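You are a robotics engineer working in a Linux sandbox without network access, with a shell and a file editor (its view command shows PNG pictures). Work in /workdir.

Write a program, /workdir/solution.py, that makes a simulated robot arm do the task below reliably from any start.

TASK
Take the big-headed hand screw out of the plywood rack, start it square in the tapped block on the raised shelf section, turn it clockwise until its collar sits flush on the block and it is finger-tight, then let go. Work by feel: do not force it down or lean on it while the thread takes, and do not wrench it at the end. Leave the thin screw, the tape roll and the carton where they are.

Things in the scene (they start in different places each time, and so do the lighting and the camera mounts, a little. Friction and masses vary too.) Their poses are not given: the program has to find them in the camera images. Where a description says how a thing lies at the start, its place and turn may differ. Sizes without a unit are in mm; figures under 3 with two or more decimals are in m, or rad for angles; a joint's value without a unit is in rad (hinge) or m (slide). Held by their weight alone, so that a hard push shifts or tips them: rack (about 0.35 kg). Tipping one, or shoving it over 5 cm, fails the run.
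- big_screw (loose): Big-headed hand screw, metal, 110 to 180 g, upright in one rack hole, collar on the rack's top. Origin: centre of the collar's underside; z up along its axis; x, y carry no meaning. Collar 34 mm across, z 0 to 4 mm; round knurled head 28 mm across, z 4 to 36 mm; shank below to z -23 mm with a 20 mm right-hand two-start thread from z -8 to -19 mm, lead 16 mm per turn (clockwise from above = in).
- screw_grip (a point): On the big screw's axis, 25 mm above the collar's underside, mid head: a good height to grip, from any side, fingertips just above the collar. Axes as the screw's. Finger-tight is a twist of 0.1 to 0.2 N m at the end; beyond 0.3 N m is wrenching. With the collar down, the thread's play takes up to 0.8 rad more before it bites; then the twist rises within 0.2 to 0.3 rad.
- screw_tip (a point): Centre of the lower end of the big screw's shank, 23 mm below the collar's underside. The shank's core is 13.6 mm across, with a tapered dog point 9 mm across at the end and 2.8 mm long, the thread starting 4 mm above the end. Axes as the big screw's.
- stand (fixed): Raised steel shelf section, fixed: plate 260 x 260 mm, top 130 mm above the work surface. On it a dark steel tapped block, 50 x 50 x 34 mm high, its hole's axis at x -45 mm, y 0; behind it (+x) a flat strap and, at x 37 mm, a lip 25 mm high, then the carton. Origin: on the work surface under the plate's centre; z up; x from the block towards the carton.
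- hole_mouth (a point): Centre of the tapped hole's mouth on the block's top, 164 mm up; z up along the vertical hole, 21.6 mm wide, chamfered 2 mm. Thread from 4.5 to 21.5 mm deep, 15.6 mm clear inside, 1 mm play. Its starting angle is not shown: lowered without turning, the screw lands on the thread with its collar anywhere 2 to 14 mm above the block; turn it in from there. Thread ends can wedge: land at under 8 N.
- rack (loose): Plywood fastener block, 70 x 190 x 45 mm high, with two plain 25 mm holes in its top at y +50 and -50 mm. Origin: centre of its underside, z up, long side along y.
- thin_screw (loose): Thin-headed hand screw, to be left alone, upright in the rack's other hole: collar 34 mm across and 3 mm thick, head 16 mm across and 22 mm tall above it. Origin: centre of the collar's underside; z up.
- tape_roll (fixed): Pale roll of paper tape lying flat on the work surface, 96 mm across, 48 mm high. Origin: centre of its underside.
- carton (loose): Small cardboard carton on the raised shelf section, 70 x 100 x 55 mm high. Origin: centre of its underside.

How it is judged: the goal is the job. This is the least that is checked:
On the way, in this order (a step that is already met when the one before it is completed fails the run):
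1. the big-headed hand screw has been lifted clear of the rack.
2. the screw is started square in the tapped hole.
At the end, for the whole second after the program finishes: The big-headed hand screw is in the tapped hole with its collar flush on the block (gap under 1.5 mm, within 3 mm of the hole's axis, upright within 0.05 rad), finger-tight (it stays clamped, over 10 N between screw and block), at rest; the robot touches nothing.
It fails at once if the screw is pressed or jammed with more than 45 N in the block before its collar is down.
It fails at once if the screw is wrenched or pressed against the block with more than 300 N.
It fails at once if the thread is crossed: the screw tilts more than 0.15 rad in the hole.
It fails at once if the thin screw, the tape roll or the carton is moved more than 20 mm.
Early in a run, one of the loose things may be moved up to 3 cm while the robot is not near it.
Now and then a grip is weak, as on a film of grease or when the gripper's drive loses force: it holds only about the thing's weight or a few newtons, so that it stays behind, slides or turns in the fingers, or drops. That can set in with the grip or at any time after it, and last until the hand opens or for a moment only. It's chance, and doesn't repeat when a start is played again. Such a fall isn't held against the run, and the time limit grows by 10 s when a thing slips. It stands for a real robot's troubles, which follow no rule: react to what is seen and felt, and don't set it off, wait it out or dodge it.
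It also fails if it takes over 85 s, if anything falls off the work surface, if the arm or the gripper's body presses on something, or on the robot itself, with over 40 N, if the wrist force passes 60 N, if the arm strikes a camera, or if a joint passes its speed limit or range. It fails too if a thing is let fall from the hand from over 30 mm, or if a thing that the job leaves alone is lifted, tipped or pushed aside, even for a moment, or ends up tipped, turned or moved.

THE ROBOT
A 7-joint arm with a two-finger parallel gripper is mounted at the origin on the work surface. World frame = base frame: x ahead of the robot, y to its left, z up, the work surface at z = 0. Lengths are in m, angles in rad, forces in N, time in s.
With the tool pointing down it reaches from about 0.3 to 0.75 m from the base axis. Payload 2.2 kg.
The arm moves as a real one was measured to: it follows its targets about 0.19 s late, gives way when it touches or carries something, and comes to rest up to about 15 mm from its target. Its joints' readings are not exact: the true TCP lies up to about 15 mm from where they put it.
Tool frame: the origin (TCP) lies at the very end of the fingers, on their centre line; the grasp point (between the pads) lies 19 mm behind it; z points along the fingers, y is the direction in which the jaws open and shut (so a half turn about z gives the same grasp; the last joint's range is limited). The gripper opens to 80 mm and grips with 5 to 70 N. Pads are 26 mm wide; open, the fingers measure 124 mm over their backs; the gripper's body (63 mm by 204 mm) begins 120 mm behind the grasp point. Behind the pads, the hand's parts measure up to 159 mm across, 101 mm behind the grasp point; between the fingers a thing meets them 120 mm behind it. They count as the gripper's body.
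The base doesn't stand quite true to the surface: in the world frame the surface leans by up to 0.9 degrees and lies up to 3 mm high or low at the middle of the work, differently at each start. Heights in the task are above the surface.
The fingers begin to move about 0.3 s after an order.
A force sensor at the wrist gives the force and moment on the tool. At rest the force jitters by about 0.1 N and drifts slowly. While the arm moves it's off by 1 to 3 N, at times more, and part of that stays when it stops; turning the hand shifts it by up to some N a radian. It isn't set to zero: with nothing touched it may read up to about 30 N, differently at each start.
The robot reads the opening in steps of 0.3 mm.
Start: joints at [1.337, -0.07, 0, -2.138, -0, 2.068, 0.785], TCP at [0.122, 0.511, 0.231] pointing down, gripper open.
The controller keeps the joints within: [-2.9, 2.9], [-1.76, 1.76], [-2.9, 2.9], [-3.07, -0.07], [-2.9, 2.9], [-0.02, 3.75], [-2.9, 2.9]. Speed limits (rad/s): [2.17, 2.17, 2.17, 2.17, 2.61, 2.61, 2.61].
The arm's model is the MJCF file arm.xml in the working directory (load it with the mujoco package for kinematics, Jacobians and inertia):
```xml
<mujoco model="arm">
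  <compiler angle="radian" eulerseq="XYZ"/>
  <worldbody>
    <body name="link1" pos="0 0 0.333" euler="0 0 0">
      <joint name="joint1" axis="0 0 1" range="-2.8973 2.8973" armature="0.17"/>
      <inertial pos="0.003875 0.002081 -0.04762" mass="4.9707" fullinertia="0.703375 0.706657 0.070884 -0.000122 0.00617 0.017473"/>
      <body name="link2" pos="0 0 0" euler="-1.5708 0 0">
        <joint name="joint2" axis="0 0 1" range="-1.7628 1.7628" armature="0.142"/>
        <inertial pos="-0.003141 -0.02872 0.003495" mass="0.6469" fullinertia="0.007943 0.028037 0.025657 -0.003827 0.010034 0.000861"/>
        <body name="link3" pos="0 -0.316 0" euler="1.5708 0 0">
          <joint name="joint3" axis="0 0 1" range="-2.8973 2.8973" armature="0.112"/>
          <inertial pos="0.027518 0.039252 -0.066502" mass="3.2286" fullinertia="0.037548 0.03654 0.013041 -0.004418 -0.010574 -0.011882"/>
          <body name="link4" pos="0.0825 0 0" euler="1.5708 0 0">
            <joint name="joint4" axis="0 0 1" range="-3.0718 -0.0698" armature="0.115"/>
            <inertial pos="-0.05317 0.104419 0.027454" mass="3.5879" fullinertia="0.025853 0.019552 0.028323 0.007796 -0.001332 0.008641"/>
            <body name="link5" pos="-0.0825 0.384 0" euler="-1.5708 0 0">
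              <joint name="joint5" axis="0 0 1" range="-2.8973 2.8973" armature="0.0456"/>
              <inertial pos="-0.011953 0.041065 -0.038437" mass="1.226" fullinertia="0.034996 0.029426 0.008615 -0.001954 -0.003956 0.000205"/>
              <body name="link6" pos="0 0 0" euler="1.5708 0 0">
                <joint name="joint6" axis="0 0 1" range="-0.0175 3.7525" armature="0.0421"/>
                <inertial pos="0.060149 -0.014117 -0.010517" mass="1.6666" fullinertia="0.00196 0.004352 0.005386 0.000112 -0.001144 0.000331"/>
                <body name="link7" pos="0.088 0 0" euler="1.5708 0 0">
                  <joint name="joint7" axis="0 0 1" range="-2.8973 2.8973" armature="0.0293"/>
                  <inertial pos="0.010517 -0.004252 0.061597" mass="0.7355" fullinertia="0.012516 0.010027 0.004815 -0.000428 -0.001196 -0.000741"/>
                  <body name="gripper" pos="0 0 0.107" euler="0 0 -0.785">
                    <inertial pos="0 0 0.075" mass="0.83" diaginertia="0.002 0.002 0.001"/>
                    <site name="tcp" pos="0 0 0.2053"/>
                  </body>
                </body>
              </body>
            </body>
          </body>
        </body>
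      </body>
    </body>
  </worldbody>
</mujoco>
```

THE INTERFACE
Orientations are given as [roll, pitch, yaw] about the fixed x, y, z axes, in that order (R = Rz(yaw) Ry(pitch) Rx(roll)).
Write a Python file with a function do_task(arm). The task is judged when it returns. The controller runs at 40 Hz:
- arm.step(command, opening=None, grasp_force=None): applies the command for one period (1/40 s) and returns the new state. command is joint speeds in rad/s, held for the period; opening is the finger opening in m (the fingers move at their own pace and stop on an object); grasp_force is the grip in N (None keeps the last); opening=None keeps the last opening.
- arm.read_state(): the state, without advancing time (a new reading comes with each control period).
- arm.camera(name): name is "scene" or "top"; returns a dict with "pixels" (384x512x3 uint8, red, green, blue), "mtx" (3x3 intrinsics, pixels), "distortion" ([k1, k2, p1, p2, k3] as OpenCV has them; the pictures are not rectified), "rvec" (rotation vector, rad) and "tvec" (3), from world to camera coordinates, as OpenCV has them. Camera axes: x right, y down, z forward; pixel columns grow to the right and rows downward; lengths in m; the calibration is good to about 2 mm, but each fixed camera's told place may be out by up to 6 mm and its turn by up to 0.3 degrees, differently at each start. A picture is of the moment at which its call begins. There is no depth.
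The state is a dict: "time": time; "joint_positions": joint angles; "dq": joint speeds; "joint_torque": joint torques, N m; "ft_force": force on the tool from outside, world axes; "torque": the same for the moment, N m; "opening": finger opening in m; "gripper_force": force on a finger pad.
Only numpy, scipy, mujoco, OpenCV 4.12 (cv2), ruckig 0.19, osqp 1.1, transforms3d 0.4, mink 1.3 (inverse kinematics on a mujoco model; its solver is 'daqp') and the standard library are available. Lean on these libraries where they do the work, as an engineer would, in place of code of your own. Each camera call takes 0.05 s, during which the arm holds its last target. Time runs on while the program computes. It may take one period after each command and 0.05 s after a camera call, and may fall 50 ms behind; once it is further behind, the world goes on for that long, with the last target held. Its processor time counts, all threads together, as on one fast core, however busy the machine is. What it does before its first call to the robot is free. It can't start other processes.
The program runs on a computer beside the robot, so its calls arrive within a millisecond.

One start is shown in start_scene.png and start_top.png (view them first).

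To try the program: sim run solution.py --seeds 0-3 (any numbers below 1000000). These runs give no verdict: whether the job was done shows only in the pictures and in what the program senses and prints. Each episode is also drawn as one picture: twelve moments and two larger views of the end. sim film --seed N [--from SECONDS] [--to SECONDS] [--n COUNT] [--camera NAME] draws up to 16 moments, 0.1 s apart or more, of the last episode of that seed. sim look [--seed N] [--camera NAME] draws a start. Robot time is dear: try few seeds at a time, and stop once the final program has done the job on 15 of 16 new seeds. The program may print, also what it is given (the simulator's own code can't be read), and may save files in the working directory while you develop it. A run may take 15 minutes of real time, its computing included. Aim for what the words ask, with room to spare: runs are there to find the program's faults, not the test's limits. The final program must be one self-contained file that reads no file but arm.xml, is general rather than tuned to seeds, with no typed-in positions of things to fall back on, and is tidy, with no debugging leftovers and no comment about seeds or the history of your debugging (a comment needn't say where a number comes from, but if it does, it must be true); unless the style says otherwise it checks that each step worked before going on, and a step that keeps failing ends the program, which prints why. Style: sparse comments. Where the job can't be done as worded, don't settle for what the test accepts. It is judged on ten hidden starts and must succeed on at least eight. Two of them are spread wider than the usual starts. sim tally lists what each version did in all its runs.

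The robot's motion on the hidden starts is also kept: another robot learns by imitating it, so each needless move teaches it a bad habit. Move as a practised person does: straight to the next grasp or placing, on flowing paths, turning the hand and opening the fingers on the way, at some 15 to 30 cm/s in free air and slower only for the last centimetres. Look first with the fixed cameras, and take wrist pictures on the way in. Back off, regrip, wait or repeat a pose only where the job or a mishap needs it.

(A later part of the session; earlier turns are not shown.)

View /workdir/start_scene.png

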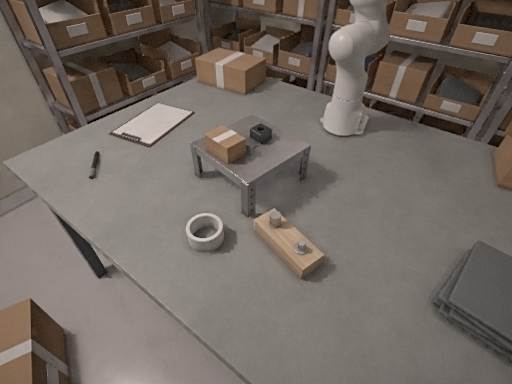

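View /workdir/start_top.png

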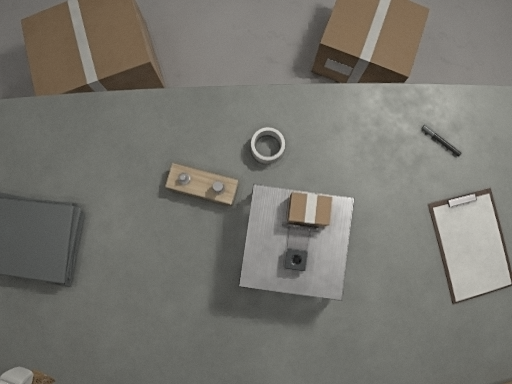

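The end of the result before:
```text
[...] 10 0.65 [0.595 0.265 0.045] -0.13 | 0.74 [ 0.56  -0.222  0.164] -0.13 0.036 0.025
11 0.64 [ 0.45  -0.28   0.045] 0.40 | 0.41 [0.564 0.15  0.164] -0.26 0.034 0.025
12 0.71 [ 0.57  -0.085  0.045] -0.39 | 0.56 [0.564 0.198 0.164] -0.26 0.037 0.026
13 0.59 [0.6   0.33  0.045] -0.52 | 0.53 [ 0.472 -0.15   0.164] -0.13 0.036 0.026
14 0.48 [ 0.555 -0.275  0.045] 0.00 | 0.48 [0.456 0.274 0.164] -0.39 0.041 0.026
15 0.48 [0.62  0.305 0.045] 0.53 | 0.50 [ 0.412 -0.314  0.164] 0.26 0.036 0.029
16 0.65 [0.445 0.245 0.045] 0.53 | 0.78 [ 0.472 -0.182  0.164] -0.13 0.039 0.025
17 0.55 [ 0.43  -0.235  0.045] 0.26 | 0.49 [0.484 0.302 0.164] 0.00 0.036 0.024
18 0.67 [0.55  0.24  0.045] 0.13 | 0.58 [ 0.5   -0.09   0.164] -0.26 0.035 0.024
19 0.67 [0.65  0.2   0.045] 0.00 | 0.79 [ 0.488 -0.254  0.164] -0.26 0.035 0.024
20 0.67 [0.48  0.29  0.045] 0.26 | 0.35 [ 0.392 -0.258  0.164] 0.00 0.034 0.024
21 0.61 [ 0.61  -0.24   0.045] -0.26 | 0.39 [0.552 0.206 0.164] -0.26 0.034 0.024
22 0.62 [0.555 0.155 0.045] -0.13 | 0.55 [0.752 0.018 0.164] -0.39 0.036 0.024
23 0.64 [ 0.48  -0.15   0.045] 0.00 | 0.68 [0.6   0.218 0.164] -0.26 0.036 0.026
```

```bash
cd /workdir; cat > ex1_body.py <<'E'
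import pickle
M=mujoco.MjModel.from_xml_path('arm.xml'); D=mujoco.MjData(M)
def fk(q):
    D.qpos[:]=q; mujoco.mj_kinematics(M,D); mujoco.mj_comPos(M,D)
    J=np.zeros((6,7)); mujoco.mj_jacSite(M,D,J[:3],J[3:],0)
    return D.site_xpos[0].copy(),D.site_xmat[0].reshape(3,3).copy(),J
def ik(q,p,yaw):
    q=q.copy(); Rd=rot_z(yaw)@np.diag([1,-1,-1.])
    for i in range(3):
        x,R,J=fk(q); e=np.r_[p-x,cv2.Rodrigues(Rd@R.T)[0].ravel()]
        k=[0,1,3,4,5,6]; q[k]+=np.linalg.solve(J[:,k],e)
    return q
def do_task(arm):
    L=[];S=[]
    top=View(arm.camera('top')); sc=arm.camera('scene')
    _,r,ry=rough_rack(top); _,b,by=rough_block(top,r)
    st={'q':arm.read_state()['joint_positions'].copy()}
    p,R,_=fk(st['q']); st['p']=p; st['y']=np.arctan2(R[1,0],R[0,0]); print(p,st['y'])
    def go(p,y,tag,op=None):
        q=ik(st['q'],p,y); s=arm.step((q-st['q'])*40,opening=op); st.update(q=q,p=p,y=y); L.append(dict(s,qt=q,pt=p,yt=y,tag=tag)); return s
    def mv(p,y,T,tag,op=None):
        p0,y0=st['p'],st['y']; n=int(T*40); p=np.array(p)
        for i in range(1,n+1):
            u=i/n; u=u**3*(10-15*u+6*u*u); go(p0+(p-p0)*u,y0+(y-y0)*u,tag,op)
    def hold(T,tag): mv(st['p'],st['y'],T,tag)
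    def snap(): S.append(dict(top=arm.camera('top'),scene=arm.camera('scene'),s=arm.read_state()))
    snap()
    mv([r[0],r[1],.25],1.0,2.5,'a'); hold(1,'h'); snap()
    mv([r[0],r[1],.12],0.3,1.5,'a'); hold(1,'h'); snap()
    mv([r[0],r[1],.12],1.87,1.5,'a',.05); hold(1,'h'); snap()
    mv([r[0],r[1],.25],1.87,1,'a')
    az=np.arctan2(b[1],b[0]); y0=az+.785+2.7
    mv([b[0],b[1],.23],y0,2.5,'a',.028); hold(1,'h'); snap()
    for i in range(200): go(st['p'],st['y']-5.4/200,'spin')
    hold(1,'h'); snap()
    mv(st['p'],az,2.5,'a',0.0); hold(1,'h'); snap()
    for ax in range(3):
        for sg in (1,-1,-1,1):
            for i in range(40): go(st['p']+np.eye(3)[ax]*sg*.01/40,st['y'],f'slow{ax}')
    mv([b[0]-.0,b[1]+.0,.23],az,.5,'a')
    side=rot_z(by)@[-0.055,0,0]
    mv([b[0]+side[0],b[1]+side[1],.23],by+1.57,1.5,'a')
    mv([b[0]+side[0],b[1]+side[1],.16],by+1.57,1,'a'); hold(.7,'h')
    f0=L[-1]['ft_force']
    for i in range(400):
        s=go(st['p']-[0,0,.01/40],st['y'],'press')
        if s['ft_force'][2]-f0[2]>15: break
    hold(1,'press'); snap()
    for i in range(100): go(st['p']+[0,0,.01/40],st['y'],'press')
    pickle.dump((L,S),open('ex1.pkl','wb'))
E
cat vis.py ex1_body.py > ex1.py; sim run ex1.py --seeds 3; cat > t2.py <<'E'
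import pickle
from ex1 import *
L,S=pickle.load(open('ex1.pkl','rb'))
rows=[]
for n in ('top','scene'):
    row=[]
    for s in S[1:7]:
        p=fk(s['s']['joint_positions'])[0]; v=View(s[n]); uv=v.project(p+[0,0,.08 if n=='scene' else .15]); 
        im=cv2.getRectSubPix(s[n]['pixels'],(151,151),tuple(uv))[...,::-1]
        im=cv2.resize(im,None,fx=4,fy=4,interpolation=cv2.INTER_CUBIC)
        cv2.circle(im,tuple(((v.project(p)-uv+75.5)*4).astype(int)),3,(0,0,255),-1)
        row.append(im)
    cv2.imwrite(f'm_{n}.png',np.vstack([np.hstack(row[:3]),np.hstack(row[3:])]))
np.set_printoptions(precision=3,suppress=True,linewidth=200)
for l in L[::8]:
    p,R,J=fk(l['joint_positions'])
    print('%.2f'%l['time'],l['tag'],(l['pt']*1e3).round(1),((p-l['pt'])*1e3).round(1),(1e3*(l['joint_positions']-l['qt'])).round(0),(l['ft_force']-L[0]['ft_force']).round(1),l['torque']-L[0]['torque'])
E
python t2.py
```

View /workdir/m_scene.png

View /workdir/m_top.png

```text
seed 3: ran (49.13 s)
  peaks (forces smoothed over 0.04 s; joint_speed as a share of its limit): {'wrist_N': 17.24, 'joint_speed': 0.77}
  printed:
    [0.12247699 0.5105319  0.23133277] 1.3353130138089513
seed 3 drawn, picture: /workdir/pics/film_25_3.png
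1 run
0.23 a [122.5 510.5 231.3] [-0. -0.  0.] [ 0. -0. -0. -1.  0.  1. -0.] [0. 0. 0.] [0. 0. 0.]
0.42 a [125.3 508.8 231.5] [-2.8  1.8 -0.1] [ 6.  3. -0.  3.  0.  0.  4.] [ 0.   0.5 -0.1] [ 0.006  0.006 -0.005]
0.62 a [139.2 500.  232. ] [-14.1   9.8  -0.8] [33. 18. -2. 18.  0. -0. 23.] [-0.8  0.7  1. ] [0.026 0.064 0.004]
0.82 a [168.8 481.5 233.3] [-28.8  22.5  -3.9] [69. 45. -3. 41.  0. -1. 56.] [-0.3  2.5 -1.5] [0.075 0.101 0.005]
1.02 a [214.2 453.  235.2] [-40.8  34.3  -6.8] [105.  60.  -5.  51.   0.   1.  81.] [-1.3  2.5 -0.1] [0.08  0.075 0.006]
1.23 a [272.3 416.6 237.6] [-49.1  42.   -6.9] [134.  47.  -8.  35.   0.   7. 101.] [-1.   0.3 -0.2] [0.054 0.05  0.004]
1.43 a [337.8 375.5 240.3] [-53.6  44.5  -6.2] [148.  11. -10.  -4.   0.  16. 108.] [1.6 1.2 2.1] [ 0.088 -0.009  0.011]
1.62 a [404.2 333.9 243.1] [-57.5  37.6  -7.6] [141. -44. -12. -71.   0.  30. 100.] [-1.2 -0.5  0.9] [-0.041  0.01  -0.002]
1.82 a [464.8 296.  245.6] [-57.   29.3  -3.8] [ 118. -100.  -12. -131.    0.   49.   81.] [ 0.4 -1.2  0.9] [-0.077  0.001 -0.004]
2.02 a [513.7 265.3 247.7] [-49.6  21.6  -1.6] [  89. -117.  -12. -153.   -0.   60.   59.] [-1.5  0.7  1.6] [-0.081  0.001  0.012]
2.23 a [547.4 244.2 249.1] [-36.5  13.1  -2.1] [  59. -101.  -12. -141.   -0.   62.   39.] [ 1.1 -0.7  0.6] [-0.097 -0.022  0.008]
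2.42 a [565.  233.1 249.8] [-21.1   4.9  -3.2] [  34.  -68.  -12. -103.   -0.   54.   24.] [ 0.6 -1.4  1.5] [-0.094 -0.035 -0.   ]
2.62 a [569.9 230.1 250. ] [-7.9 -0.6 -3.8] [ 16. -35. -12. -61.  -0.  41.  16.] [ 1.6 -0.1 -1.2] [-0.08  -0.019  0.005]
2.83 h [570. 230. 250.] [-2.1 -1.3 -4. ] [ 12. -18. -12. -38.  -0.  34.  14.] [0.2 0.5 0. ] [-0.003  0.017  0.002]
3.02 h [570. 230. 250.] [-1.4 -1.  -3.6] [ 12. -15. -12. -33.  -0.  31.  14.] [-0.1 -0.1  0.2] [-0.026  0.044  0.01 ]
3.23 h [570. 230. 250.] [-1.4 -0.9 -3.3] [ 12. -15. -12. -32.  -0.  30.  14.] [0.2 0.  0.1] [-0.043  0.038  0.007]
3.42 h [570. 230. 250.] [-1.3 -1.  -3.3] [ 12. -15. -12. -32.  -0.  30.  14.] [ 0.1  0.1 -0.3] [-0.035  0.037  0.013]
3.62 h [570. 230. 250.] [-1.4 -1.  -3.3] [ 12. -15. -12. -32.  -0.  30.  14.] [ 0.   0.1 -0.2] [-0.037  0.032  0.006]
3.92 a [570.  230.  249.3] [-1.4 -1.  -2.6] [ 12. -16. -12. -31.  -0.  28.  10.] [0.1 0.2 0.1] [-0.037  0.034  0.008]
4.12 a [570.  230.  240.7] [-1.4 -1.   5.4] [ 12. -20. -12. -15.  -0.   8. -36.] [0.1 0.1 0.3] [-0.031  0.024  0.007]
4.33 a [570.  230.  219.4] [-2.2 -1.6 20.5] [  11.  -24.  -12.   20.   -0.  -42. -117.] [ 0.7 -0.3 -0.2] [-0.009  0.009  0.024]
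4.53 a [570.  230.  189.1] [-1.4 -1.5 31.6] [  11.  -27.  -12.   48.   -0.  -81. -170.] [-0.2  1.4  0.7] [-0.005 -0.     0.03 ]
4.72 a [570.  230.  157.6] [-0.8 -1.3 31.1] [  11.  -28.  -12.   46.   -1.  -84. -182.] [ 0.4  1.3 -0.7] [ 0.008 -0.005  0.03 ]
4.92 a [570.  230.  133.5] [-1.3 -1.6 22.6] [  11.  -23.  -12.   32.   -1.  -67. -150.] [ 1.1  0.4 -2.2] [ 0.019 -0.003  0.034]
5.12 a [570.  230.  121.7] [-2.  -2.  10.2] [ 11.  -9. -12.  18.  -1. -42. -89.] [ 0.9 -0.6 -0.5] [ 0.035 -0.006  0.036]
5.33 h [570. 230. 120.] [-2.1 -2.1  0.7] [ 11.   3. -12.  11.  -1. -24. -36.] [ 0.6 -0.4 -0.2] [ 0.034 -0.007  0.037]
5.53 h [570. 230. 120.] [-1.8 -1.9 -0.3] [ 11.   5. -12.  11.  -1. -20. -20.] [ 0.2  0.  -0.1] [ 0.04  -0.004  0.054]
5.72 h [570. 230. 120.] [-1.6 -1.9 -0.3] [ 11.   5. -12.  10.  -1. -20. -17.] [ 0.3 -0.2  0.3] [ 0.054 -0.001  0.049]
5.92 h [570. 230. 120.] [-1.6 -1.8 -0.3] [ 11.   5. -12.  11.  -1. -20. -17.] [0.1 0.1 0.1] [ 0.047 -0.002  0.043]
6.12 h [570. 230. 120.] [-1.6 -1.9 -0.3] [ 11.   5. -12.  10.  -1. -20. -17.] [ 0.2  0.1 -0. ] [ 0.047 -0.008  0.049]
6.42 a [570. 230. 120.] [-1.7 -1.9 -0.3] [ 11.   5. -12.  10.  -1. -20. -17.] [0.2 0.1 0.1] [ 0.039 -0.009  0.054]
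6.62 a [570. 230. 120.] [-1.6 -1.9 -0.3] [ 11.   5. -12.  11.  -1. -20.  25.] [ 0.1  0.1 -0.1] [ 0.046 -0.004  0.048]
6.83 a [570. 230. 120.] [-1.7 -1.8 -0.3] [ 11.   5. -12.  10.  -1. -20. 170.] [-0.1  0.1 -0.5] [ 0.031 -0.     0.024]
7.03 a [570. 230. 120.] [-1.5 -1.9 -0.3] [ 11.   5. -12.  10.  -1. -20. 310.] [ 1.4 -1.  -0.4] [ 0.015 -0.013  0.006]
7.22 a [570. 230. 120.] [-1.3 -1.7 -0.2] [ 11.   5. -12.  11.  -1. -19. 384.] [ 1.1  0.3 -0.5] [-0.008 -0.015  0.013]
7.42 a [570. 230. 120.] [-1.  -1.7 -0.1] [ 11.   5. -12.  10.  -1. -18. 360.] [ 0.4  1.4 -0.3] [-0.019 -0.034 -0.005]
7.62 a [570. 230. 120.] [-0.9 -1.6 -0.1] [ 11.   5. -12.  10.  -1. -17. 248.] [ 0.6  0.7 -0.2] [-0.033 -0.041  0.007]
7.83 a [570. 230. 120.] [-0.8 -1.6 -0. ] [ 11.   5. -12.  11.  -1. -17. 108.] [-0.5 -0.8  0.5] [-0.034 -0.054  0.007]
8.03 h [570. 230. 120.] [-0.9 -1.5 -0.1] [ 11.   5. -12.  10.  -1. -17.  32.] [-0.4  0.3  0.6] [-0.038 -0.059  0.005]
8.22 h [570. 230. 120.] [-0.8 -1.6 -0.1] [ 11.   5. -12.  10.  -1. -17.  18.] [-0.2  0.2 -0. ] [-0.04  -0.059 -0.003]
8.43 h [570. 230. 120.] [-0.9 -1.5 -0.1] [ 11.   5. -12.  10.  -1. -17.  15.] [ 0.1 -0.   0.1] [-0.035 -0.063 -0.013]
8.62 h [570. 230. 120.] [-0.8 -1.6 -0. ] [ 11.   5. -12.  11.  -1. -17.  15.] [ 0.   0.2 -0.1] [-0.039 -0.055 -0.013]
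8.82 h [570. 230. 120.] [-0.9 -1.5 -0.1] [ 11.   5. -12.  10.  -1. -17.  15.] [-0.2  0.2 -0.1] [-0.042 -0.064 -0.009]
9.12 a [570.  230.  122.1] [-0.8 -1.5 -2.1] [ 11.   8. -12.   9.  -1. -13.  15.] [-0.   0.1 -0.1] [-0.039 -0.069 -0.008]
9.32 a [570.  230.  145.7] [ -0.7  -1.5 -25.4] [ 11.  38. -12. -12.  -1.  39.  15.] [-0.5 -0.3 -0.6] [-0.06  -0.033 -0.004]
9.53 a [570.  230.  191.1] [  2.9   0.  -54.5] [ 11.  68. -12. -51.  -0. 119.  15.] [-0.2 -0.7 -0.4] [-0.06  -0.062 -0.014]
9.72 a [570.  230.  232.9] [  4.6   0.9 -50.4] [ 11.  51. -12. -63.  -0. 119.  15.] [-0.2 -0.2 -0.3] [-0.049 -0.052 -0.008]
9.93 a [570.  230.  249.5] [  3.8   0.7 -20. ] [ 11.  13. -12. -37.  -0.  63.  14.] [ 1.2 -0.1  2.1] [-0.055 -0.018 -0.013]
10.12 a [569.8 229.5 250. ] [ 3.2  0.9 -2.6] [ 12.  -3. -12. -14.  -0.  27.  16.] [-0.3  0.5  0.6] [-0.066 -0.003 -0.015]
10.32 a [566.6 222.7 249.6] [ 5.6  7.4 -2.3] [ 20.  14. -12.  10.  -0.  17.  41.] [-0.4  0.  -0.2] [-0.055 -0.02  -0.011]
10.53 a [557.5 203.1 248.7] [15.1 22.6 -2.3] [ 38.  61. -12.  73.  -0.  -2.  91.] [-0.4  1.   0.2] [ 0.013 -0.072 -0.021]
10.72 a [541.5 168.8 247. ] [25.6 37.  -4.4] [ 58. 116. -12. 140.  -0. -29. 152.] [ 2.   1.3 -2. ] [ 0.019 -0.106 -0.023]
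10.93 a [519.3 121.1 244.7] [32.9 47.7 -3. ] [ 80. 152. -12. 184.   0. -52. 213.] [-0.1  0.8  0.7] [ 0.021 -0.121 -0.015]
11.12 a [492.7  64.  241.9] [38.7 54.4 -0.8] [102. 165. -12. 193.   0. -55. 265.] [ 0.7  2.5 -2.4] [-0.018 -0.144 -0.016]
11.32 a [464.3   3.1 238.9] [39.9 55.5  0.2] [121. 157. -12. 174.   0. -48. 298.] [-1.5  1.1 -0.6] [-0.045 -0.147 -0.01 ]
11.53 a [437.1 -55.5 236. ] [36.3 51.3  0.4] [129. 130. -12. 137.   1. -40. 303.] [-1.3  1.2  0.6] [-0.089 -0.142  0.001]
11.72 a [ 413.5 -106.   233.5] [29.  43.2  0.2] [121.  92. -12.  94.   1. -35. 275.] [ 0.5  1.5 -0.7] [-0.138 -0.124  0.013]
11.93 a [ 395.9 -143.9  231.7] [20.2 32.3 -0.5] [ 97.  59. -13.  59.   1. -31. 217.] [0.8 0.1 0.8] [-0.165 -0.104  0.031]
12.12 a [ 385.1 -167.1  230.5] [11.6 20.  -1.4] [ 65.  39. -13.  37.   1. -28. 143.] [ 0.2 -0.   1.2] [-0.165 -0.098  0.038]
12.32 a [ 380.6 -176.7  230.1] [ 4.9  8.8 -2.3] [ 34.  31. -13.  28.   1. -25.  73.] [-0.1  0.2  0.6] [-0.157 -0.104  0.047]
12.53 h [ 380. -178.  230.] [ 1.6  2.4 -2.9] [ 17.  30. -12.  25.   1. -23.  28.] [-0.3 -0.4  0.3] [-0.124 -0.116  0.039]
12.72 h [ 380. -178.  230.] [ 1.3  1.9 -3. ] [ 16.  30. -12.  25.   1. -23.  19.] [ 0.1  0.5 -0. ] [-0.083 -0.154  0.032]
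12.93 h [ 380. -178.  230.] [ 1.3  1.9 -3. ] [ 16.  30. -12.  25.   1. -23.  17.] [-0.1  0.3 -0.2] [-0.082 -0.133  0.03 ]
13.12 h [ 380. -178.  230.] [ 1.3  1.9 -3. ] [ 16.  30. -12.  25.   1. -23.  17.] [-0.2  0.2 -0.1] [-0.084 -0.133  0.028]
13.32 h [ 380. -178.  230.] [ 1.3  1.9 -3. ] [ 16.  30. -12.  25.   1. -23.  17.] [-0.2  0.6 -0. ] [-0.091 -0.135  0.036]
13.62 spin [ 380. -178.  230.] [ 1.3  1.9 -3. ] [ 16.  30. -12.  25.   1. -23. -10.] [-0.1  0.2 -0. ] [-0.078 -0.143  0.03 ]
13.82 spin [ 380. -178.  230.] [ 1.1  1.4 -3. ] [  14.   30.  -13.   25.    1.  -23. -184.] [ 0.5 -1.   0.2] [-0.102 -0.127  0.056]
14.03 spin [ 380. -178.  230.] [ 1.  1. -3.] [  13.   30.  -12.   25.    1.  -23. -223.] [-1.7  1.2  0.5] [-0.1   -0.123  0.021]
14.22 spin [ 380. -178.  230.] [ 1.2  1.  -2.9] [  13.   30.  -12.   25.    1.  -22. -229.] [ 0.1 -0.7  0.1] [-0.098 -0.123  0.017]
14.43 spin [ 380. -178.  230.] [ 1.4  0.9 -2.8] [  13.   30.  -12.   25.    1.  -21. -231.] [0.3 0.7 0.3] [-0.124 -0.105  0.009]
14.62 spin [ 380. -178.  230.] [ 1.6  0.8 -2.7] [  13.   29.  -12.   25.    1.  -21. -231.] [ 0.5 -0.1  0.2] [-0.122 -0.08  -0.006]
14.82 spin [ 380. -178.  230.] [ 1.8  0.7 -2.6] [  13.   29.  -12.   25.    1.  -20. -231.] [-0.6  0.2  0.2] [-0.117 -0.063 -0.009]
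15.03 spin [ 380. -178.  230.] [ 2.   0.6 -2.5] [  13.   29.  -12.   25.    1.  -19. -231.] [-0.7 -0.6 -0.7] [-0.118 -0.039 -0.013]
15.22 spin [ 380. -178.  230.] [ 2.2  0.5 -2.4] [  13.   29.  -12.   25.    1.  -19. -231.] [-1.1  0.1 -0.1] [-0.105 -0.032 -0.006]
15.43 spin [ 380. -178.  230.] [ 2.3  0.4 -2.3] [  13.   29.  -12.   25.    1.  -18. -231.] [0.2 1.  0.2] [-0.099 -0.015 -0.004]
15.62 spin [ 380. -178.  230.] [ 2.4  0.4 -2.2] [  13.   29.  -12.   25.    1.  -18. -231.] [1.1 0.5 0.3] [-0.088 -0.004  0.002]
15.82 spin [ 380. -178.  230.] [ 2.5  0.4 -2.2] [  13.   29.  -12.   25.    1.  -18. -231.] [-0.3  0.2 -1.4] [-0.085  0.014  0.007]
16.02 spin [ 380. -178.  230.] [ 2.5  0.4 -2.2] [  13.   29.  -12.   25.    1.  -18. -231.] [-0.4 -0.8 -0.7] [-0.063  0.019  0.02 ]
16.23 spin [ 380. -178.  230.] [ 2.4  0.4 -2.2] [  13.   29.  -12.   25.    1.  -18. -231.] [ 1.3 -0.6  0.9] [-0.042  0.004  0.04 ]
16.43 spin [ 380. -178.  230.] [ 2.4  0.4 -2.3] [  13.   29.  -12.   24.    1.  -18. -231.] [-1.7 -0.3 -0.1] [-0.026  0.013  0.052]
16.62 spin [ 380. -178.  230.] [ 2.4  0.4 -2.3] [  13.   29.  -12.   24.    1.  -18. -230.] [-0.5  0.8  0.8] [-0.011  0.015  0.067]
16.82 spin [ 380. -178.  230.] [ 2.3  0.5 -2.4] [  13.   29.  -12.   24.    1.  -18. -230.] [ 0.6  0.3 -1.5] [-0.007  0.003  0.075]
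17.02 spin [ 380. -178.  230.] [ 2.2  0.5 -2.5] [  13.   29.  -12.   24.    1.  -18. -230.] [ 0.1 -0.1  0.5] [0.012 0.001 0.088]
17.23 spin [ 380. -178.  230.] [ 2.1  0.5 -2.6] [  13.   29.  -12.   24.    1.  -17. -230.] [ 0.7 -0.2 -0.6] [ 0.026 -0.031  0.112]
17.43 spin [ 380. -178.  230.] [ 2.   0.6 -2.7] [  13.   29.  -12.   23.    1.  -18. -230.] [-0.6 -0.5 -0.7] [ 0.03  -0.046  0.106]
17.62 spin [ 380. -178.  230.] [ 1.9  0.6 -2.8] [  13.   29.  -12.   23.    1.  -18. -230.] [-0.9 -0.  -0.3] [ 0.039 -0.058  0.122]
17.82 spin [ 380. -178.  230.] [ 1.8  0.7 -2.9] [  13.   29.  -12.   23.    1.  -17. -230.] [-1.3  1.8 -0.7] [ 0.031 -0.078  0.125]
18.02 spin [ 380. -178.  230.] [ 1.7  0.7 -3.1] [  13.   29.  -12.   23.    1.  -18. -230.] [ 0.1 -0.6  0.7] [ 0.032 -0.093  0.116]
18.23 spin [ 380. -178.  230.] [ 1.7  0.8 -3.2] [  14.   29.  -13.   23.    1.  -17. -230.] [0.8 0.1 0.3] [ 0.028 -0.107  0.116]
18.43 spin [ 380. -178.  230.] [ 1.6  0.8 -3.2] [  13.   29.  -12.   22.    1.  -18. -230.] [-1.2  0.7  0.1] [ 0.013 -0.121  0.118]
18.62 h [ 380. -178.  230.] [ 1.6  0.8 -3.3] [  13.   29.  -12.   22.    1.  -18. -203.] [0.2 0.5 0.6] [-0.002 -0.129  0.107]
18.82 h [ 380. -178.  230.] [ 1.5  0.8 -3.3] [ 13.  29. -12.  22.   1. -17. -52.] [-0.2 -0.1  0.1] [-0.006 -0.137  0.08 ]
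19.02 h [ 380. -178.  230.] [ 1.5  0.8 -3.3] [ 13.  29. -12.  22.   1. -18. -22.] [0.1 0.  0.1] [-0.015 -0.139  0.094]
19.23 h [ 380. -178.  230.] [ 1.5  0.8 -3.3] [ 13.  29. -12.  22.   1. -18. -17.] [-0.2 -0.  -0.2] [-0.015 -0.132  0.086]
19.43 h [ 380. -178.  230.] [ 1.5  0.8 -3.3] [ 13.  29. -13.  22.   1. -18. -16.] [-0.2  0.1  0.2] [-0.021 -0.137  0.095]
19.73 a [ 380. -178.  230.] [ 1.5  0.8 -3.3] [ 13.  29. -12.  22.   1. -18. -16.] [-0.1  0.2  0. ] [-0.021 -0.139  0.089]
19.93 a [ 380. -178.  230.] [ 1.5  0.8 -3.3] [ 13.  29. -13.  22.   1. -17.  -4.] [-0.1  0.1  0.2] [-0.02  -0.14   0.092]
20.12 a [ 380. -178.  230.] [ 1.5  0.9 -3.3] [ 13.  29. -12.  22.   1. -18.  55.] [-0.1 -0.  -0.2] [-0.023 -0.147  0.08 ]
20.32 a [ 380. -178.  230.] [ 1.8  1.3 -3.3] [ 13.  29. -11.  22.   1. -18. 130.] [-0.3  0.6 -0.2] [-0.009 -0.144  0.084]
20.52 a [ 380. -178.  230.] [ 1.8  1.3 -3.3] [ 13.  29. -11.  22.   1. -17. 198.] [0.3 0.1 0.7] [-0.01  -0.133  0.087]
20.73 a [ 380. -178.  230.] [ 1.7  1.3 -3.3] [ 13.  29. -11.  22.   1. -18. 254.] [-2.   0.4 -0.3] [ 0.017 -0.113  0.095]
20.93 a [ 380. -178.  230.] [ 1.7  1.3 -3.3] [ 13.  29. -11.  22.   1. -18. 289.] [1.7 0.  1.2] [ 0.023 -0.105  0.11 ]
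21.12 a [ 380. -178.  230.] [ 1.8  1.3 -3.3] [ 13.  29. -11.  22.   1. -17. 296.] [0.5 0.7 0.3] [ 0.027 -0.08   0.113]
21.32 a [ 380. -178.  230.] [ 1.7  1.3 -3.3] [ 13.  29. -11.  22.   1. -18. 276.] [-0.   1.1 -1.6] [ 0.036 -0.065  0.113]
21.52 a [ 380. -178.  230.] [ 1.8  1.3 -3.3] [ 13.  29. -11.  22.   1. -18. 231.] [-0.3 -0.2  0.2] [ 0.02  -0.046  0.116]
21.73 a [ 380. -178.  230.] [ 1.7  1.3 -3.3] [ 13.  28. -11.  22.   1. -18. 169.] [ 0.5 -0.2  1.6] [ 0.028 -0.041  0.11 ]
21.93 a [ 380. -178.  230.] [ 1.8  1.3 -3.1] [ 13.  28. -11.  22.   1. -18. 102.] [-0.1  0.7  0.2] [ 0.015 -0.027  0.106]
22.12 a [ 380. -178.  230.] [ 1.8  1.3 -3.1] [ 13.  28. -11.  22.   1. -18.  47.] [ 0.4 -0.6 -0.4] [ 0.017 -0.023  0.096]
22.32 h [ 380. -178.  230.] [ 1.8  1.3 -3. ] [ 13.  28. -11.  22.   1. -17.  23.] [-0.1  0.4  0.2] [ 0.024 -0.025  0.098]
22.52 h [ 380. -178.  230.] [ 1.8  1.3 -3. ] [ 13.  28. -11.  22.   1. -18.  18.] [ 0.2 -0.1  0.3] [ 0.021 -0.018  0.091]
22.73 h [ 380. -178.  230.] [ 1.8  1.3 -3. ] [ 13.  28. -11.  22.   1. -18.  17.] [ 0.1  0.1 -0.1] [ 0.02  -0.021  0.095]
22.93 h [ 380. -178.  230.] [ 1.8  1.3 -3. ] [ 13.  28. -11.  22.   1. -18.  17.] [0.2 0.1 0.2] [ 0.02  -0.016  0.098]
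23.12 h [ 380. -178.  230.] [ 1.9  1.3 -3. ] [ 13.  28. -11.  22.   1. -17.  17.] [0.1 0.1 0.2] [ 0.011 -0.017  0.09 ]
23.43 slow0 [ 381.2 -178.   230. ] [ 0.6  1.3 -3. ] [ 12.  24. -11.  19.   1. -18.  16.] [ 0.1  0.1 -0. ] [ 0.016 -0.016  0.097]
23.62 slow0 [ 383.2 -178.   230. ] [-1.1  1.4 -2.9] [ 10.  18. -10.  14.   1. -18.  14.] [0.4 0.2 0. ] [ 0.023 -0.009  0.095]
23.82 slow0 [ 385.2 -178.   230. ] [-2.4  1.5 -2.8] [  8.  13.  -9.   9.   1. -17.  12.] [0.2 0.3 0.1] [ 0.025 -0.012  0.088]
24.02 slow0 [ 387.2 -178.   230. ] [-3.7  1.6 -2.6] [  6.   7.  -8.   3.   1. -15.  10.] [0.4 0.5 0.2] [ 0.024 -0.012  0.09 ]
24.23 slow0 [ 389.2 -178.   230. ] [-5.   1.7 -2.5] [  4.   1.  -7.  -2.   1. -14.   8.] [-0.2  0.1 -0.1] [ 0.025 -0.002  0.092]
24.43 slow0 [ 388.7 -178.   230. ] [-3.8  1.8 -2.3] [  5.   2.  -6.  -1.   1. -12.   8.] [-0.2  0.1  0.2] [ 0.028 -0.008  0.097]
24.62 slow0 [ 386.7 -178.   230. ] [-1.8  1.8 -2.3] [  7.   8.  -6.   5.   1. -11.  10.] [ 0.   0.1 -0.1] [ 0.026 -0.006  0.103]
24.82 slow0 [ 384.7 -178.   230. ] [ 0.2  1.8 -2.3] [  9.  14.  -6.  10.   1. -11.  12.] [ 0.   0.2 -0.1] [ 0.027 -0.005  0.093]
25.02 slow0 [ 382.7 -178.   230. ] [ 2.2  1.8 -2.3] [ 11.  20.  -6.  15.   1. -10.  14.] [0.1 0.2 0. ] [ 0.037 -0.003  0.089]
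25.23 slow0 [ 380.7 -178.   230. ] [ 4.2  1.8 -2.3] [13. 26. -6. 20.  1. -9. 16.] [ 0.1  0.  -0.1] [0.03  0.006 0.087]
25.43 slow0 [ 378.8 -178.   230. ] [ 6.   1.9 -2.6] [15. 32. -6. 25.  1. -9. 18.] [-0.2  0.3  0.2] [0.026 0.    0.096]
25.62 slow0 [ 376.8 -178.   230. ] [ 7.   1.9 -3.2] [16. 36. -6. 28.  1. -8. 20.] [ 0.3 -0.1  0.3] [ 0.024 -0.006  0.095]
25.82 slow0 [ 374.8 -178.   230. ] [ 7.3  1.8 -3.3] [16. 38. -6. 28.  1. -7. 22.] [0.4 0.1 0.1] [ 0.031 -0.012  0.102]
26.02 slow0 [ 372.8 -178.   230. ] [ 7.4  1.7 -3.3] [16. 37. -6. 28.  1. -6. 22.] [ 0.4  0.3 -0.5] [ 0.036 -0.     0.093]
26.23 slow0 [ 370.8 -178.   230. ] [ 7.6  1.7 -3.2] [16. 37. -6. 28.  1. -6. 22.] [ 0.4  0.1 -0.1] [0.027 0.004 0.092]
26.43 slow0 [ 371.3 -178.   230. ] [ 5.2  1.6 -3.2] [13. 30. -6. 21.  1. -6. 19.] [ 0.3 -0.1 -0. ] [0.025 0.012 0.097]
26.62 slow0 [ 373.3 -178.   230. ] [ 2.9  1.6 -3. ] [11. 22. -6. 15.  1. -7. 17.] [ 0.   0.  -0.3] [0.021 0.001 0.091]
26.82 slow0 [ 375.3 -178.   230. ] [ 0.9  1.6 -3. ] [ 9. 16. -6. 10.  1. -7. 15.] [ 0.2  0.  -0. ] [ 0.021 -0.004  0.096]
27.02 slow0 [ 377.3 -178.   230. ] [-1.1  1.6 -3. ] [ 7. 11. -6.  4.  1. -8. 13.] [ 0.2  0.1 -0.2] [0.028 0.002 0.092]
27.23 slow0 [ 379.3 -178.   230. ] [-3.2  1.7 -3.1] [ 5.  5. -6. -1.  1. -9. 11.] [0.4 0.2 0.1] [ 0.031 -0.006  0.097]
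27.43 slow1 [ 380.  -176.8  230. ] [-3.9  0.4 -3. ] [ 1.  4. -6. -1.  1. -9.  8.] [ 0.3  0.  -0.1] [ 0.025 -0.004  0.093]
27.62 slow1 [ 380.  -174.8  230. ] [-3.6 -1.1 -3.1] [-3.  7. -4.  1.  1. -9.  3.] [ 0.6  0.1 -0.4] [ 0.021 -0.003  0.102]
27.82 slow1 [ 380.  -172.8  230. ] [-3.3 -2.3 -3. ] [-7. 10. -2.  4.  1. -8. -1.] [ 0.3 -0.1 -0.2] [ 0.023 -0.006  0.096]
28.02 slow1 [ 380.  -170.8  230. ] [-2.7 -2.9 -3.1] [-8. 12. -2.  6.  1. -8. -6.] [-0.1 -0.1 -0.4] [0.029 0.005 0.092]
28.23 slow1 [ 380.  -168.8  230. ] [-2.  -3.4 -3. ] [ -8.  15.  -2.   8.   1.  -8. -10.] [ 0.2 -0.4 -0.6] [ 0.027 -0.     0.09 ]
28.43 slow1 [ 380.  -169.3  230. ] [-1.3 -1.5 -3. ] [-3. 14. -2.  8.  1. -8. -9.] [0.6 0.2 0.4] [ 0.036 -0.007  0.095]
28.62 slow1 [ 380.  -171.3  230. ] [-1.2  0.7 -3. ] [ 1. 12. -2.  5.  1. -8. -4.] [ 0.3  0.1 -0.1] [ 0.039 -0.015  0.102]
28.82 slow1 [ 380.  -173.3  230. ] [-1.2  2.7 -3. ] [ 6.  9. -2.  3.  1. -8. -0.] [ 0.1  0.3 -0.1] [ 0.033 -0.006  0.1  ]
29.02 slow1 [ 380.  -175.3  230. ] [-1.2  4.7 -3. ] [10.  6. -2.  1.  1. -9.  4.] [ 0.3  0.2 -0.2] [0.034 0.004 0.095]
29.23 slow1 [ 380.  -177.3  230. ] [-1.4  6.3 -3. ] [13.  4. -2. -2.  1. -9.  9.] [ 0.1  0.2 -0.2] [ 0.032 -0.002  0.093]
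29.43 slow1 [ 380.  -179.3  230. ] [-2.1  6.8 -3. ] [14.  1. -2. -4.  1. -9. 13.] [0.2 0.3 0.2] [ 0.033 -0.011  0.096]
29.62 slow1 [ 380.  -181.3  230. ] [-2.7  7.4 -3. ] [ 14.  -2.  -2.  -7.   1. -10.  17.] [ 0.2  0.1 -0.4] [ 0.036 -0.006  0.103]
29.82 slow1 [ 380.  -183.3  230. ] [-3.3  7.9 -3. ] [ 15.  -5.  -2.  -9.   1. -10.  21.] [-0.   0.1 -0.3] [ 0.036 -0.001  0.092]
30.02 slow1 [ 380.  -185.3  230. ] [-3.7  8.3 -2.9] [ 15.  -8.  -2. -11.   1.  -9.  24.] [0.  0.3 0.4] [ 0.03  -0.003  0.089]
30.23 slow1 [ 380.  -187.3  230. ] [-4.2  8.6 -2.9] [ 15. -10.  -2. -14.   1.  -8.  25.] [ 0.1 -0.2  0.3] [0.029 0.004 0.093]
30.43 slow1 [ 380.  -186.8  230. ] [-4.7  6.4 -2.8] [ 10. -10.  -2. -13.   1.  -7.  19.] [ 0.3 -0.3 -0.1] [0.019 0.003 0.1  ]
30.62 slow1 [ 380.  -184.8  230. ] [-4.8  4.1 -2.8] [  5.  -7.  -2. -11.   1.  -7.  15.] [0.2 0.  0.1] [0.028 0.011 0.095]
30.82 slow1 [ 380.  -182.8  230. ] [-4.8  2.2 -2.8] [ 1. -4. -2. -8.  1. -7. 10.] [0.2 0.2 0. ] [0.029 0.001 0.092]
31.02 slow1 [ 380.  -180.8  230. ] [-4.8  0.1 -2.8] [-3. -1. -2. -6.  1. -6.  6.] [ 0.1  0.2 -0.1] [0.034 0.005 0.099]
31.23 slow1 [ 380.  -178.8  230. ] [-4.6 -1.5 -2.7] [-7.  1. -2. -3.  1. -6.  2.] [ 0.1  0.2 -0.1] [0.022 0.001 0.097]
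31.43 slow2 [ 380.  -178.   231.2] [-4.  -0.9 -4. ] [-5.  4. -2. -5.  1. -3.  0.] [0.3 0.1 0.1] [ 0.045 -0.003  0.103]
31.62 slow2 [ 380.  -178.   233.2] [-3.7 -0.3 -6. ] [-3.  6. -2. -8.  1.  3.  0.] [ 0.1  0.2 -0.1] [ 0.037 -0.001  0.1  ]
31.82 slow2 [ 380.  -178.   235.3] [-3.5 -0.3 -7.8] [ -3.   7.  -2. -12.   1.   9.   0.] [-0.  -0.  -0.4] [0.026 0.008 0.092]
32.02 slow2 [ 380.  -178.   237.3] [-2.5 -0.8 -8.6] [ -3.   9.  -2. -13.   1.  14.   0.] [-0.   0.1 -0. ] [0.043 0.01  0.106]
32.23 slow2 [ 380.  -178.   239.3] [-1.2 -1.5 -9. ] [ -3.  11.  -2. -13.   1.  20.   0.] [-0.  -0.  -0.2] [0.035 0.012 0.087]
32.42 slow2 [ 380.  -178.   238.8] [ 0.  -2.  -7.1] [-3. 11. -2. -9.  1. 18.  0.] [-0.1 -0.2  0.3] [0.034 0.014 0.098]
32.62 slow2 [ 380.  -178.   236.8] [ 0.2 -2.1 -4.9] [-3.  9. -2. -5.  1. 13.  0.] [-0.  -0.1  0. ] [0.036 0.025 0.093]
32.83 slow2 [ 380.  -178.   234.8] [ 0.2 -2.1 -2.9] [-3.  7. -2. -1.  1.  7.  0.] [-0.2 -0.   0. ] [0.046 0.018 0.088]
33.02 slow2 [ 380.  -178.   232.8] [ 0.1 -2.1 -0.9] [-3.  5. -2.  2.  1.  2.  0.] [-0.   0.2  0.1] [0.044 0.025 0.089]
33.23 slow2 [ 380.  -178.   230.8] [ 0.1 -2.1  1.1] [-3.  3. -2.  6.  1. -4.  0.] [ 0.1  0.2 -0.1] [0.036 0.029 0.089]
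33.42 slow2 [ 380.  -178.   228.8] [-0.2 -1.9  2.6] [-3.  1. -2.  9.  1. -9.  0.] [ 0.  -0.4 -0.1] [0.032 0.022 0.099]
33.62 slow2 [ 380.  -178.   226.8] [-1.3 -1.4  3.1] [ -3.   0.  -2.  10.   1. -15.   0.] [ 0.4  0.1 -0.2] [0.031 0.017 0.08 ]
33.83 slow2 [ 380.  -178.   224.8] [-2.4 -0.9  3.3] [ -3.  -0.  -2.  11.   1. -21.   0.] [0.2 0.6 0.2] [0.029 0.007 0.095]
34.02 slow2 [ 380.  -178.   222.8] [-3.2 -0.5  3.6] [ -3.  -0.  -2.  12.   1. -25.   0.] [ 0.2 -0.3  0.6] [ 0.036 -0.003  0.093]
34.23 slow2 [ 380.  -178.   220.8] [-3.3 -0.4  3.6] [ -3.  -0.  -2.  12.   1. -26.   0.] [ 0.4 -0.   0.2] [ 0.028 -0.002  0.098]
34.42 slow2 [ 380.  -178.   221.2] [-3.3 -0.5  1.2] [ -3.   2.  -2.   8.   1. -20.   0.] [-0.3  0.1  0.1] [ 0.029 -0.004  0.094]
34.62 slow2 [ 380.  -178.   223.2] [-3.4 -0.4 -1.2] [ -3.   5.  -2.   5.   1. -14.   0.] [0.1 0.1 0. ] [ 0.032 -0.014  0.104]
34.83 slow2 [ 380.  -178.   225.2] [-3.4 -0.4 -3.2] [-3.  7. -2.  1.  1. -8.  0.] [0.2 0.2 0.1] [ 0.034 -0.005  0.105]
35.02 slow2 [ 380.  -178.   227.2] [-3.4 -0.4 -5.2] [-3.  9. -2. -3.  1. -2.  0.] [0.3 0.1 0.1] [ 0.031 -0.009  0.094]
35.23 slow2 [ 380.  -178.   229.2] [-3.4 -0.4 -7.2] [-3. 11. -2. -6.  1.  3.  0.] [0.2 0.1 0.2] [ 0.03  -0.01   0.094]
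35.42 a [ 380. -178.  230.] [-3.  -0.6 -7.6] [-3. 12. -2. -7.  1.  5.  0.] [0.1 0.3 0.2] [0.032 0.001 0.097]
35.62 a [ 380. -178.  230.] [-2.6 -0.8 -7. ] [-3. 12. -2. -5.  1.  5.  0.] [ 0.1 -0.1  0.2] [ 0.028 -0.003  0.085]
35.83 a [ 380. -178.  230.] [-2.6 -0.8 -7. ] [-3. 12. -2. -5.  1.  5.  0.] [0.2 0.2 0.2] [ 0.028 -0.006  0.089]
36.02 a [ 378.5 -178.   230. ] [-1.1 -0.8 -7. ] [-2. 16. -2. -2.  1.  6. 55.] [0.3 0.1 0.1] [0.022 0.009 0.08 ]
36.23 a [ 372.2 -178.   230. ] [ 5.3 -0.6 -6.8] [  5.  34.  -1.  14.   1.   8. 225.] [ 0.4  0.3 -0.1] [0.03  0.008 0.066]
36.42 a [ 360.9 -178.   230. ] [16.7 -0.6 -5. ] [ 17.  62.  -1.  42.   1.  13. 408.] [-0.2 -0.8 -0.3] [-0.002 -0.008  0.039]
36.62 a [ 347.4 -178.   230. ] [23.7 -0.6 -4.4] [ 26.  80.  -1.  56.   1.  19. 532.] [-2.2  1.5  0.6] [-0.009  0.002  0.051]
36.83 a [ 335.2 -178.   230. ] [22.7 -1.7 -4.2] [ 24.  80.  -1.  54.   1.  20. 588.] [-0.9 -0.6  0.3] [-0.045  0.038  0.024]
37.02 a [ 327.5 -178.1  230. ] [18.  -1.8 -3.5] [ 19.  65.  -1.  42.   1.  19. 475.] [ 0.2 -0.5 -0.4] [-0.066  0.049  0.005]
37.23 a [ 325.1 -178.1  230. ] [12.  -1.3 -3.1] [ 12.  44.  -1.  26.   1.  16. 190.] [-0.2  1.1 -1.2] [-0.065  0.051  0.042]
37.42 a [ 325.  -178.1  228.9] [ 8.7 -0.8 -1.9] [ 9. 30. -1. 18.  1. 12. 50.] [ 0.7 -0.3  0.3] [-0.076  0.025  0.002]
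37.62 a [ 325.  -178.1  216.2] [ 7.1 -0.   9.3] [  9.  15.  -1.  37.   1. -25.  25.] [ 0.8 -0.   0.2] [-0.114 -0.019 -0.012]
37.83 a [ 325.  -178.1  191.7] [ 2.6  2.4 24.2] [ 10. -15.  -1.  56.   1. -83.  21.] [0.6 0.5 1.2] [-0.082  0.011 -0.014]
38.02 a [ 325.  -178.1  169.2] [ 0.6  3.5 25. ] [ 10. -36.  -1.  43.   1. -85.  20.] [ 1.2 -0.4  1.2] [-0.09   0.009 -0.008]
38.23 a [ 325.  -178.1  160.3] [-0.8  4.2 11. ] [ 10. -20.  -1.  18.   1. -47.  20.] [-0.1 -0.1 -0. ] [-0.089  0.008 -0.016]
38.42 h [ 325.  -178.1  160. ] [-1.   4.4  1.2] [ 10.   0.  -1.   7.   1. -20.  20.] [-0.2  0.4 -0.3] [-0.097 -0.011 -0.02 ]
38.62 h [ 325.  -178.1  160. ] [-0.6  4.2  0.6] [ 10.   2.  -1.   7.   1. -18.  19.] [-0.1  0.2  0.3] [-0.096 -0.021 -0.012]
38.83 h [ 325.  -178.1  160. ] [-0.6  4.2  0.7] [ 10.   2.  -1.   7.   1. -18.  20.] [0.2 0.1 0.3] [-0.094 -0.013 -0.016]
39.02 press [ 325.  -178.1  159.8] [-0.6  4.1  0.9] [ 10.   2.  -1.   7.   1. -18.  19.] [-0.2  0.2  0.1] [-0.097 -0.015 -0.017]
39.23 press [ 325.  -178.1  157.8] [-0.4  4.   3. ] [ 10.  -2.  -1.  10.   1. -24.  20.] [0.3 0.3 0.2] [-0.097 -0.013 -0.013]
39.42 press [ 325.  -178.1  155.8] [-0.1  3.9  4.4] [ 10.  -5.  -1.  11.   1. -27.  20.] [0.  0.  0.5] [-0.085 -0.009 -0.01 ]
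39.62 press [ 325.  -178.1  153.8] [-0.2  3.9  4.5] [ 10.  -5.  -1.  11.   1. -27.  20.] [0.2 0.4 0.1] [-0.099 -0.01  -0.015]
39.83 press [ 325.  -178.1  151.8] [-0.2  4.   4.3] [ 10.  -5.  -1.  11.   1. -27.  19.] [-0.2  0.5 -0.1] [-0.091 -0.015 -0.01 ]
40.02 press [ 325.  -178.1  149.8] [-0.2  3.9  4.3] [ 10.  -5.  -1.  11.   1. -27.  20.] [-0.2  0.1  0.2] [-0.1   -0.014 -0.02 ]
40.23 press [ 325.  -178.1  147.8] [-0.2  3.9  4.3] [ 10.  -5.  -1.  11.   1. -27.  20.] [ 0.1  0.7 -0. ] [-0.089 -0.006 -0.009]
40.42 press [ 325.  -178.1  145.8] [-0.1  3.9  4.4] [ 10.  -6.  -1.  11.   1. -27.  20.] [-0.   0.4  0. ] [-0.096 -0.01  -0.015]
40.62 press [ 325.  -178.1  143.8] [-0.2  3.9  4.3] [ 10.  -6.  -1.  11.   1. -27.  20.] [-0.3  0.2  0.2] [-0.093 -0.01  -0.017]
40.83 press [ 325.  -178.1  141.8] [-0.1  3.9  4.3] [ 10.  -6.  -1.  11.   1. -27.  20.] [0.  0.4 0.4] [-0.086 -0.004 -0.023]
41.02 press [ 325.  -178.1  139.7] [-0.1  3.9  4.4] [ 10.  -6.  -1.  11.   1. -27.  20.] [-0.1  0.4  0.4] [-0.095 -0.007 -0.018]
41.23 press [ 325.  -178.1  137.7] [-0.1  3.9  4.4] [ 10.  -6.  -1.  11.   1. -27.  20.] [0.5 0.2 0.5] [-0.091 -0.003 -0.017]
41.42 press [ 325.  -178.1  135.7] [-0.1  3.9  4.4] [ 10.  -6.  -1.  11.   1. -28.  20.] [-0.1 -0.5 -0.2] [-0.098 -0.007 -0.006]
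41.62 press [ 325.  -178.1  133.7] [-0.1  3.8  4.4] [ 10.  -6.  -1.  11.   1. -28.  20.] [0.2 0.  0.3] [-0.096 -0.012 -0.017]
41.83 press [ 325.  -178.1  131.7] [-0.   3.8  4.4] [ 10.  -6.  -1.  11.   1. -28.  20.] [0.1 0.  0.2] [-0.092 -0.01  -0.022]
42.02 press [ 325.  -178.1  129.7] [-0.   3.8  4.4] [ 10.  -6.  -1.  11.   1. -28.  20.] [0.2 0.2 0.3] [-0.087 -0.012 -0.003]
42.23 press [ 325.  -178.1  127.7] [-0.   3.8  4.4] [ 10.  -7.  -1.  11.   1. -28.  20.] [ 0.1  0.  -0.2] [-0.1   -0.013 -0.018]
42.42 press [ 325.  -178.1  125.7] [-0.   3.8  4.4] [ 10.  -7.  -1.  10.   1. -28.  20.] [0.4 0.6 0. ] [-0.09  -0.014 -0.019]
42.62 press [ 325.  -178.1  123.7] [0.  3.8 4.4] [ 10.  -7.  -1.  10.   1. -28.  19.] [-0.5  0.5  0.1] [-0.097 -0.013 -0.006]
42.83 press [ 325.  -178.1  121.7] [0.1 3.7 5.8] [ 10. -10.  -1.  12.   1. -32.  20.] [-0.8  0.8  3.1] [ 0.106  0.278 -0.013]
43.02 press [ 325.  -178.1  119.7] [0.1 3.7 7.7] [ 10. -15.  -1.  14.   1. -38.  20.] [-1.4  1.1  4.3] [ 0.216  0.437 -0.023]
43.23 press [ 325.  -178.1  117.7] [0.2 3.7 9.6] [ 10. -19.  -1.  15.   1. -44.  20.] [-1.7  1.6  6.2] [0.341 0.626 0.002]
43.42 press [ 325.  -178.1  115.7] [ 0.2  3.7 11.5] [ 10. -24.  -1.  17.   1. -50.  20.] [-2.6  2.1  8. ] [ 0.485  0.828 -0.001]
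43.62 press [ 325.  -178.1  113.7] [ 0.2  3.7 13.4] [ 10. -29.  -1.  18.   1. -56.  20.] [-3.   2.4  9.9] [ 0.63   1.029 -0.   ]
43.83 press [ 325.  -178.1  111.7] [ 0.3  3.6 15.3] [ 10. -34.  -1.  20.   1. -62.  20.] [-3.8  2.5 11.5] [0.761 1.237 0.001]
44.02 press [ 325.  -178.1  109.7] [ 0.3  3.6 17.2] [ 10. -39.  -1.  21.   1. -68.  20.] [-4.3  3.2 13.5] [0.89 1.44 0.01]
44.23 press [ 325.  -178.1  107.7] [ 0.3  3.6 19.1] [ 10. -44.  -1.  23.   1. -75.  20.] [-5.1  3.7 15.2] [1.04  1.651 0.004]
44.42 press [ 325.  -178.1  107.7] [ 0.3  3.6 19. ] [ 10. -44.  -1.  23.   1. -74.  20.] [-5.5  3.9 16.3] [1.111 1.755 0.011]
44.62 press [ 325.  -178.1  107.7] [ 0.4  3.6 19.1] [ 10. -44.  -1.  23.   1. -74.  20.] [-5.3  4.1 16.2] [1.114 1.767 0.013]
44.83 press [ 325.  -178.1  107.7] [ 0.3  3.6 19. ] [ 10. -44.  -1.  23.   1. -74.  20.] [-5.4  3.7 16.2] [1.115 1.762 0.015]
45.02 press [ 325.  -178.1  107.7] [ 0.3  3.7 19. ] [ 10. -44.  -1.  23.   1. -74.  20.] [-5.5  3.8 16.3] [1.109 1.754 0.019]
45.23 press [ 325.  -178.1  107.7] [ 0.3  3.6 19. ] [ 10. -44.  -1.  23.   1. -74.  20.] [-5.5  3.9 16.1] [1.11  1.752 0.008]
45.52 press [ 325.  -178.1  109.7] [ 0.3  3.6 17. ] [ 10. -39.  -1.  21.   1. -67.  20.] [-5.6  3.7 16.2] [1.095 1.755 0.018]
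45.73 press [ 325.  -178.1  111.7] [ 0.4  3.6 15. ] [ 10. -34.  -1.  19.   1. -61.  20.] [-5.4  3.7 15.9] [1.111 1.757 0.017]
45.92 press [ 325.  -178.1  113.7] [ 0.3  3.6 13. ] [ 10. -29.  -1.  17.   1. -54.  20.] [-5.4  3.9 16.2] [1.108 1.761 0.004]
46.12 press [ 325.  -178.1  115.7] [ 0.4  3.6 11.1] [ 10. -24.  -1.  15.   1. -47.  20.] [-5.3  3.8 15. ] [1.091 1.747 0.01 ]
46.33 press [ 325.  -178.1  117.7] [0.4 3.6 9.2] [ 10. -20.  -1.  13.   1. -40.  20.] [-5.3  3.8 14. ] [1.078 1.744 0.02 ]
46.52 press [ 325.  -178.1  119.7] [0.4 3.6 7.2] [ 10. -15.  -1.  11.   1. -33.  20.] [-5.3  3.7 12.6] [1.066 1.738 0.006]
46.73 press [ 325.  -178.1  121.7] [0.5 3.6 5.3] [ 10. -11.  -1.   9.   1. -26.  20.] [-5.2  3.6 11.6] [1.051 1.722 0.011]
46.92 press [ 325.  -178.1  123.7] [0.5 3.5 3.4] [ 10.  -6.  -1.   7.   1. -20.  20.] [-5.2  3.4 10.4] [1.012 1.688 0.008]
47.12 press [ 325.  -178.1  125.7] [0.5 3.5 1.5] [ 10.  -2.  -1.   5.   1. -13.  20.] [-4.6  3.1  8.9] [0.894 1.513 0.012]
47.33 press [ 325.  -178.1  127.7] [ 0.5  3.6 -0.4] [10.  2. -2.  2.  1. -7. 20.] [-4.   2.8  7.2] [0.766 1.292 0.003]
47.52 press [ 325.  -178.1  129.7] [ 0.5  3.5 -2.3] [10.  6. -1.  0.  1. -0. 20.] [-3.2  2.4  5.4] [0.562 1.008 0.   ]
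47.73 press [ 325.  -178.1  131.7] [ 0.6  3.5 -4.2] [10. 11. -1. -2.  1.  7. 20.] [-2.1  1.4  3.6] [ 0.308  0.66  -0.009]
```

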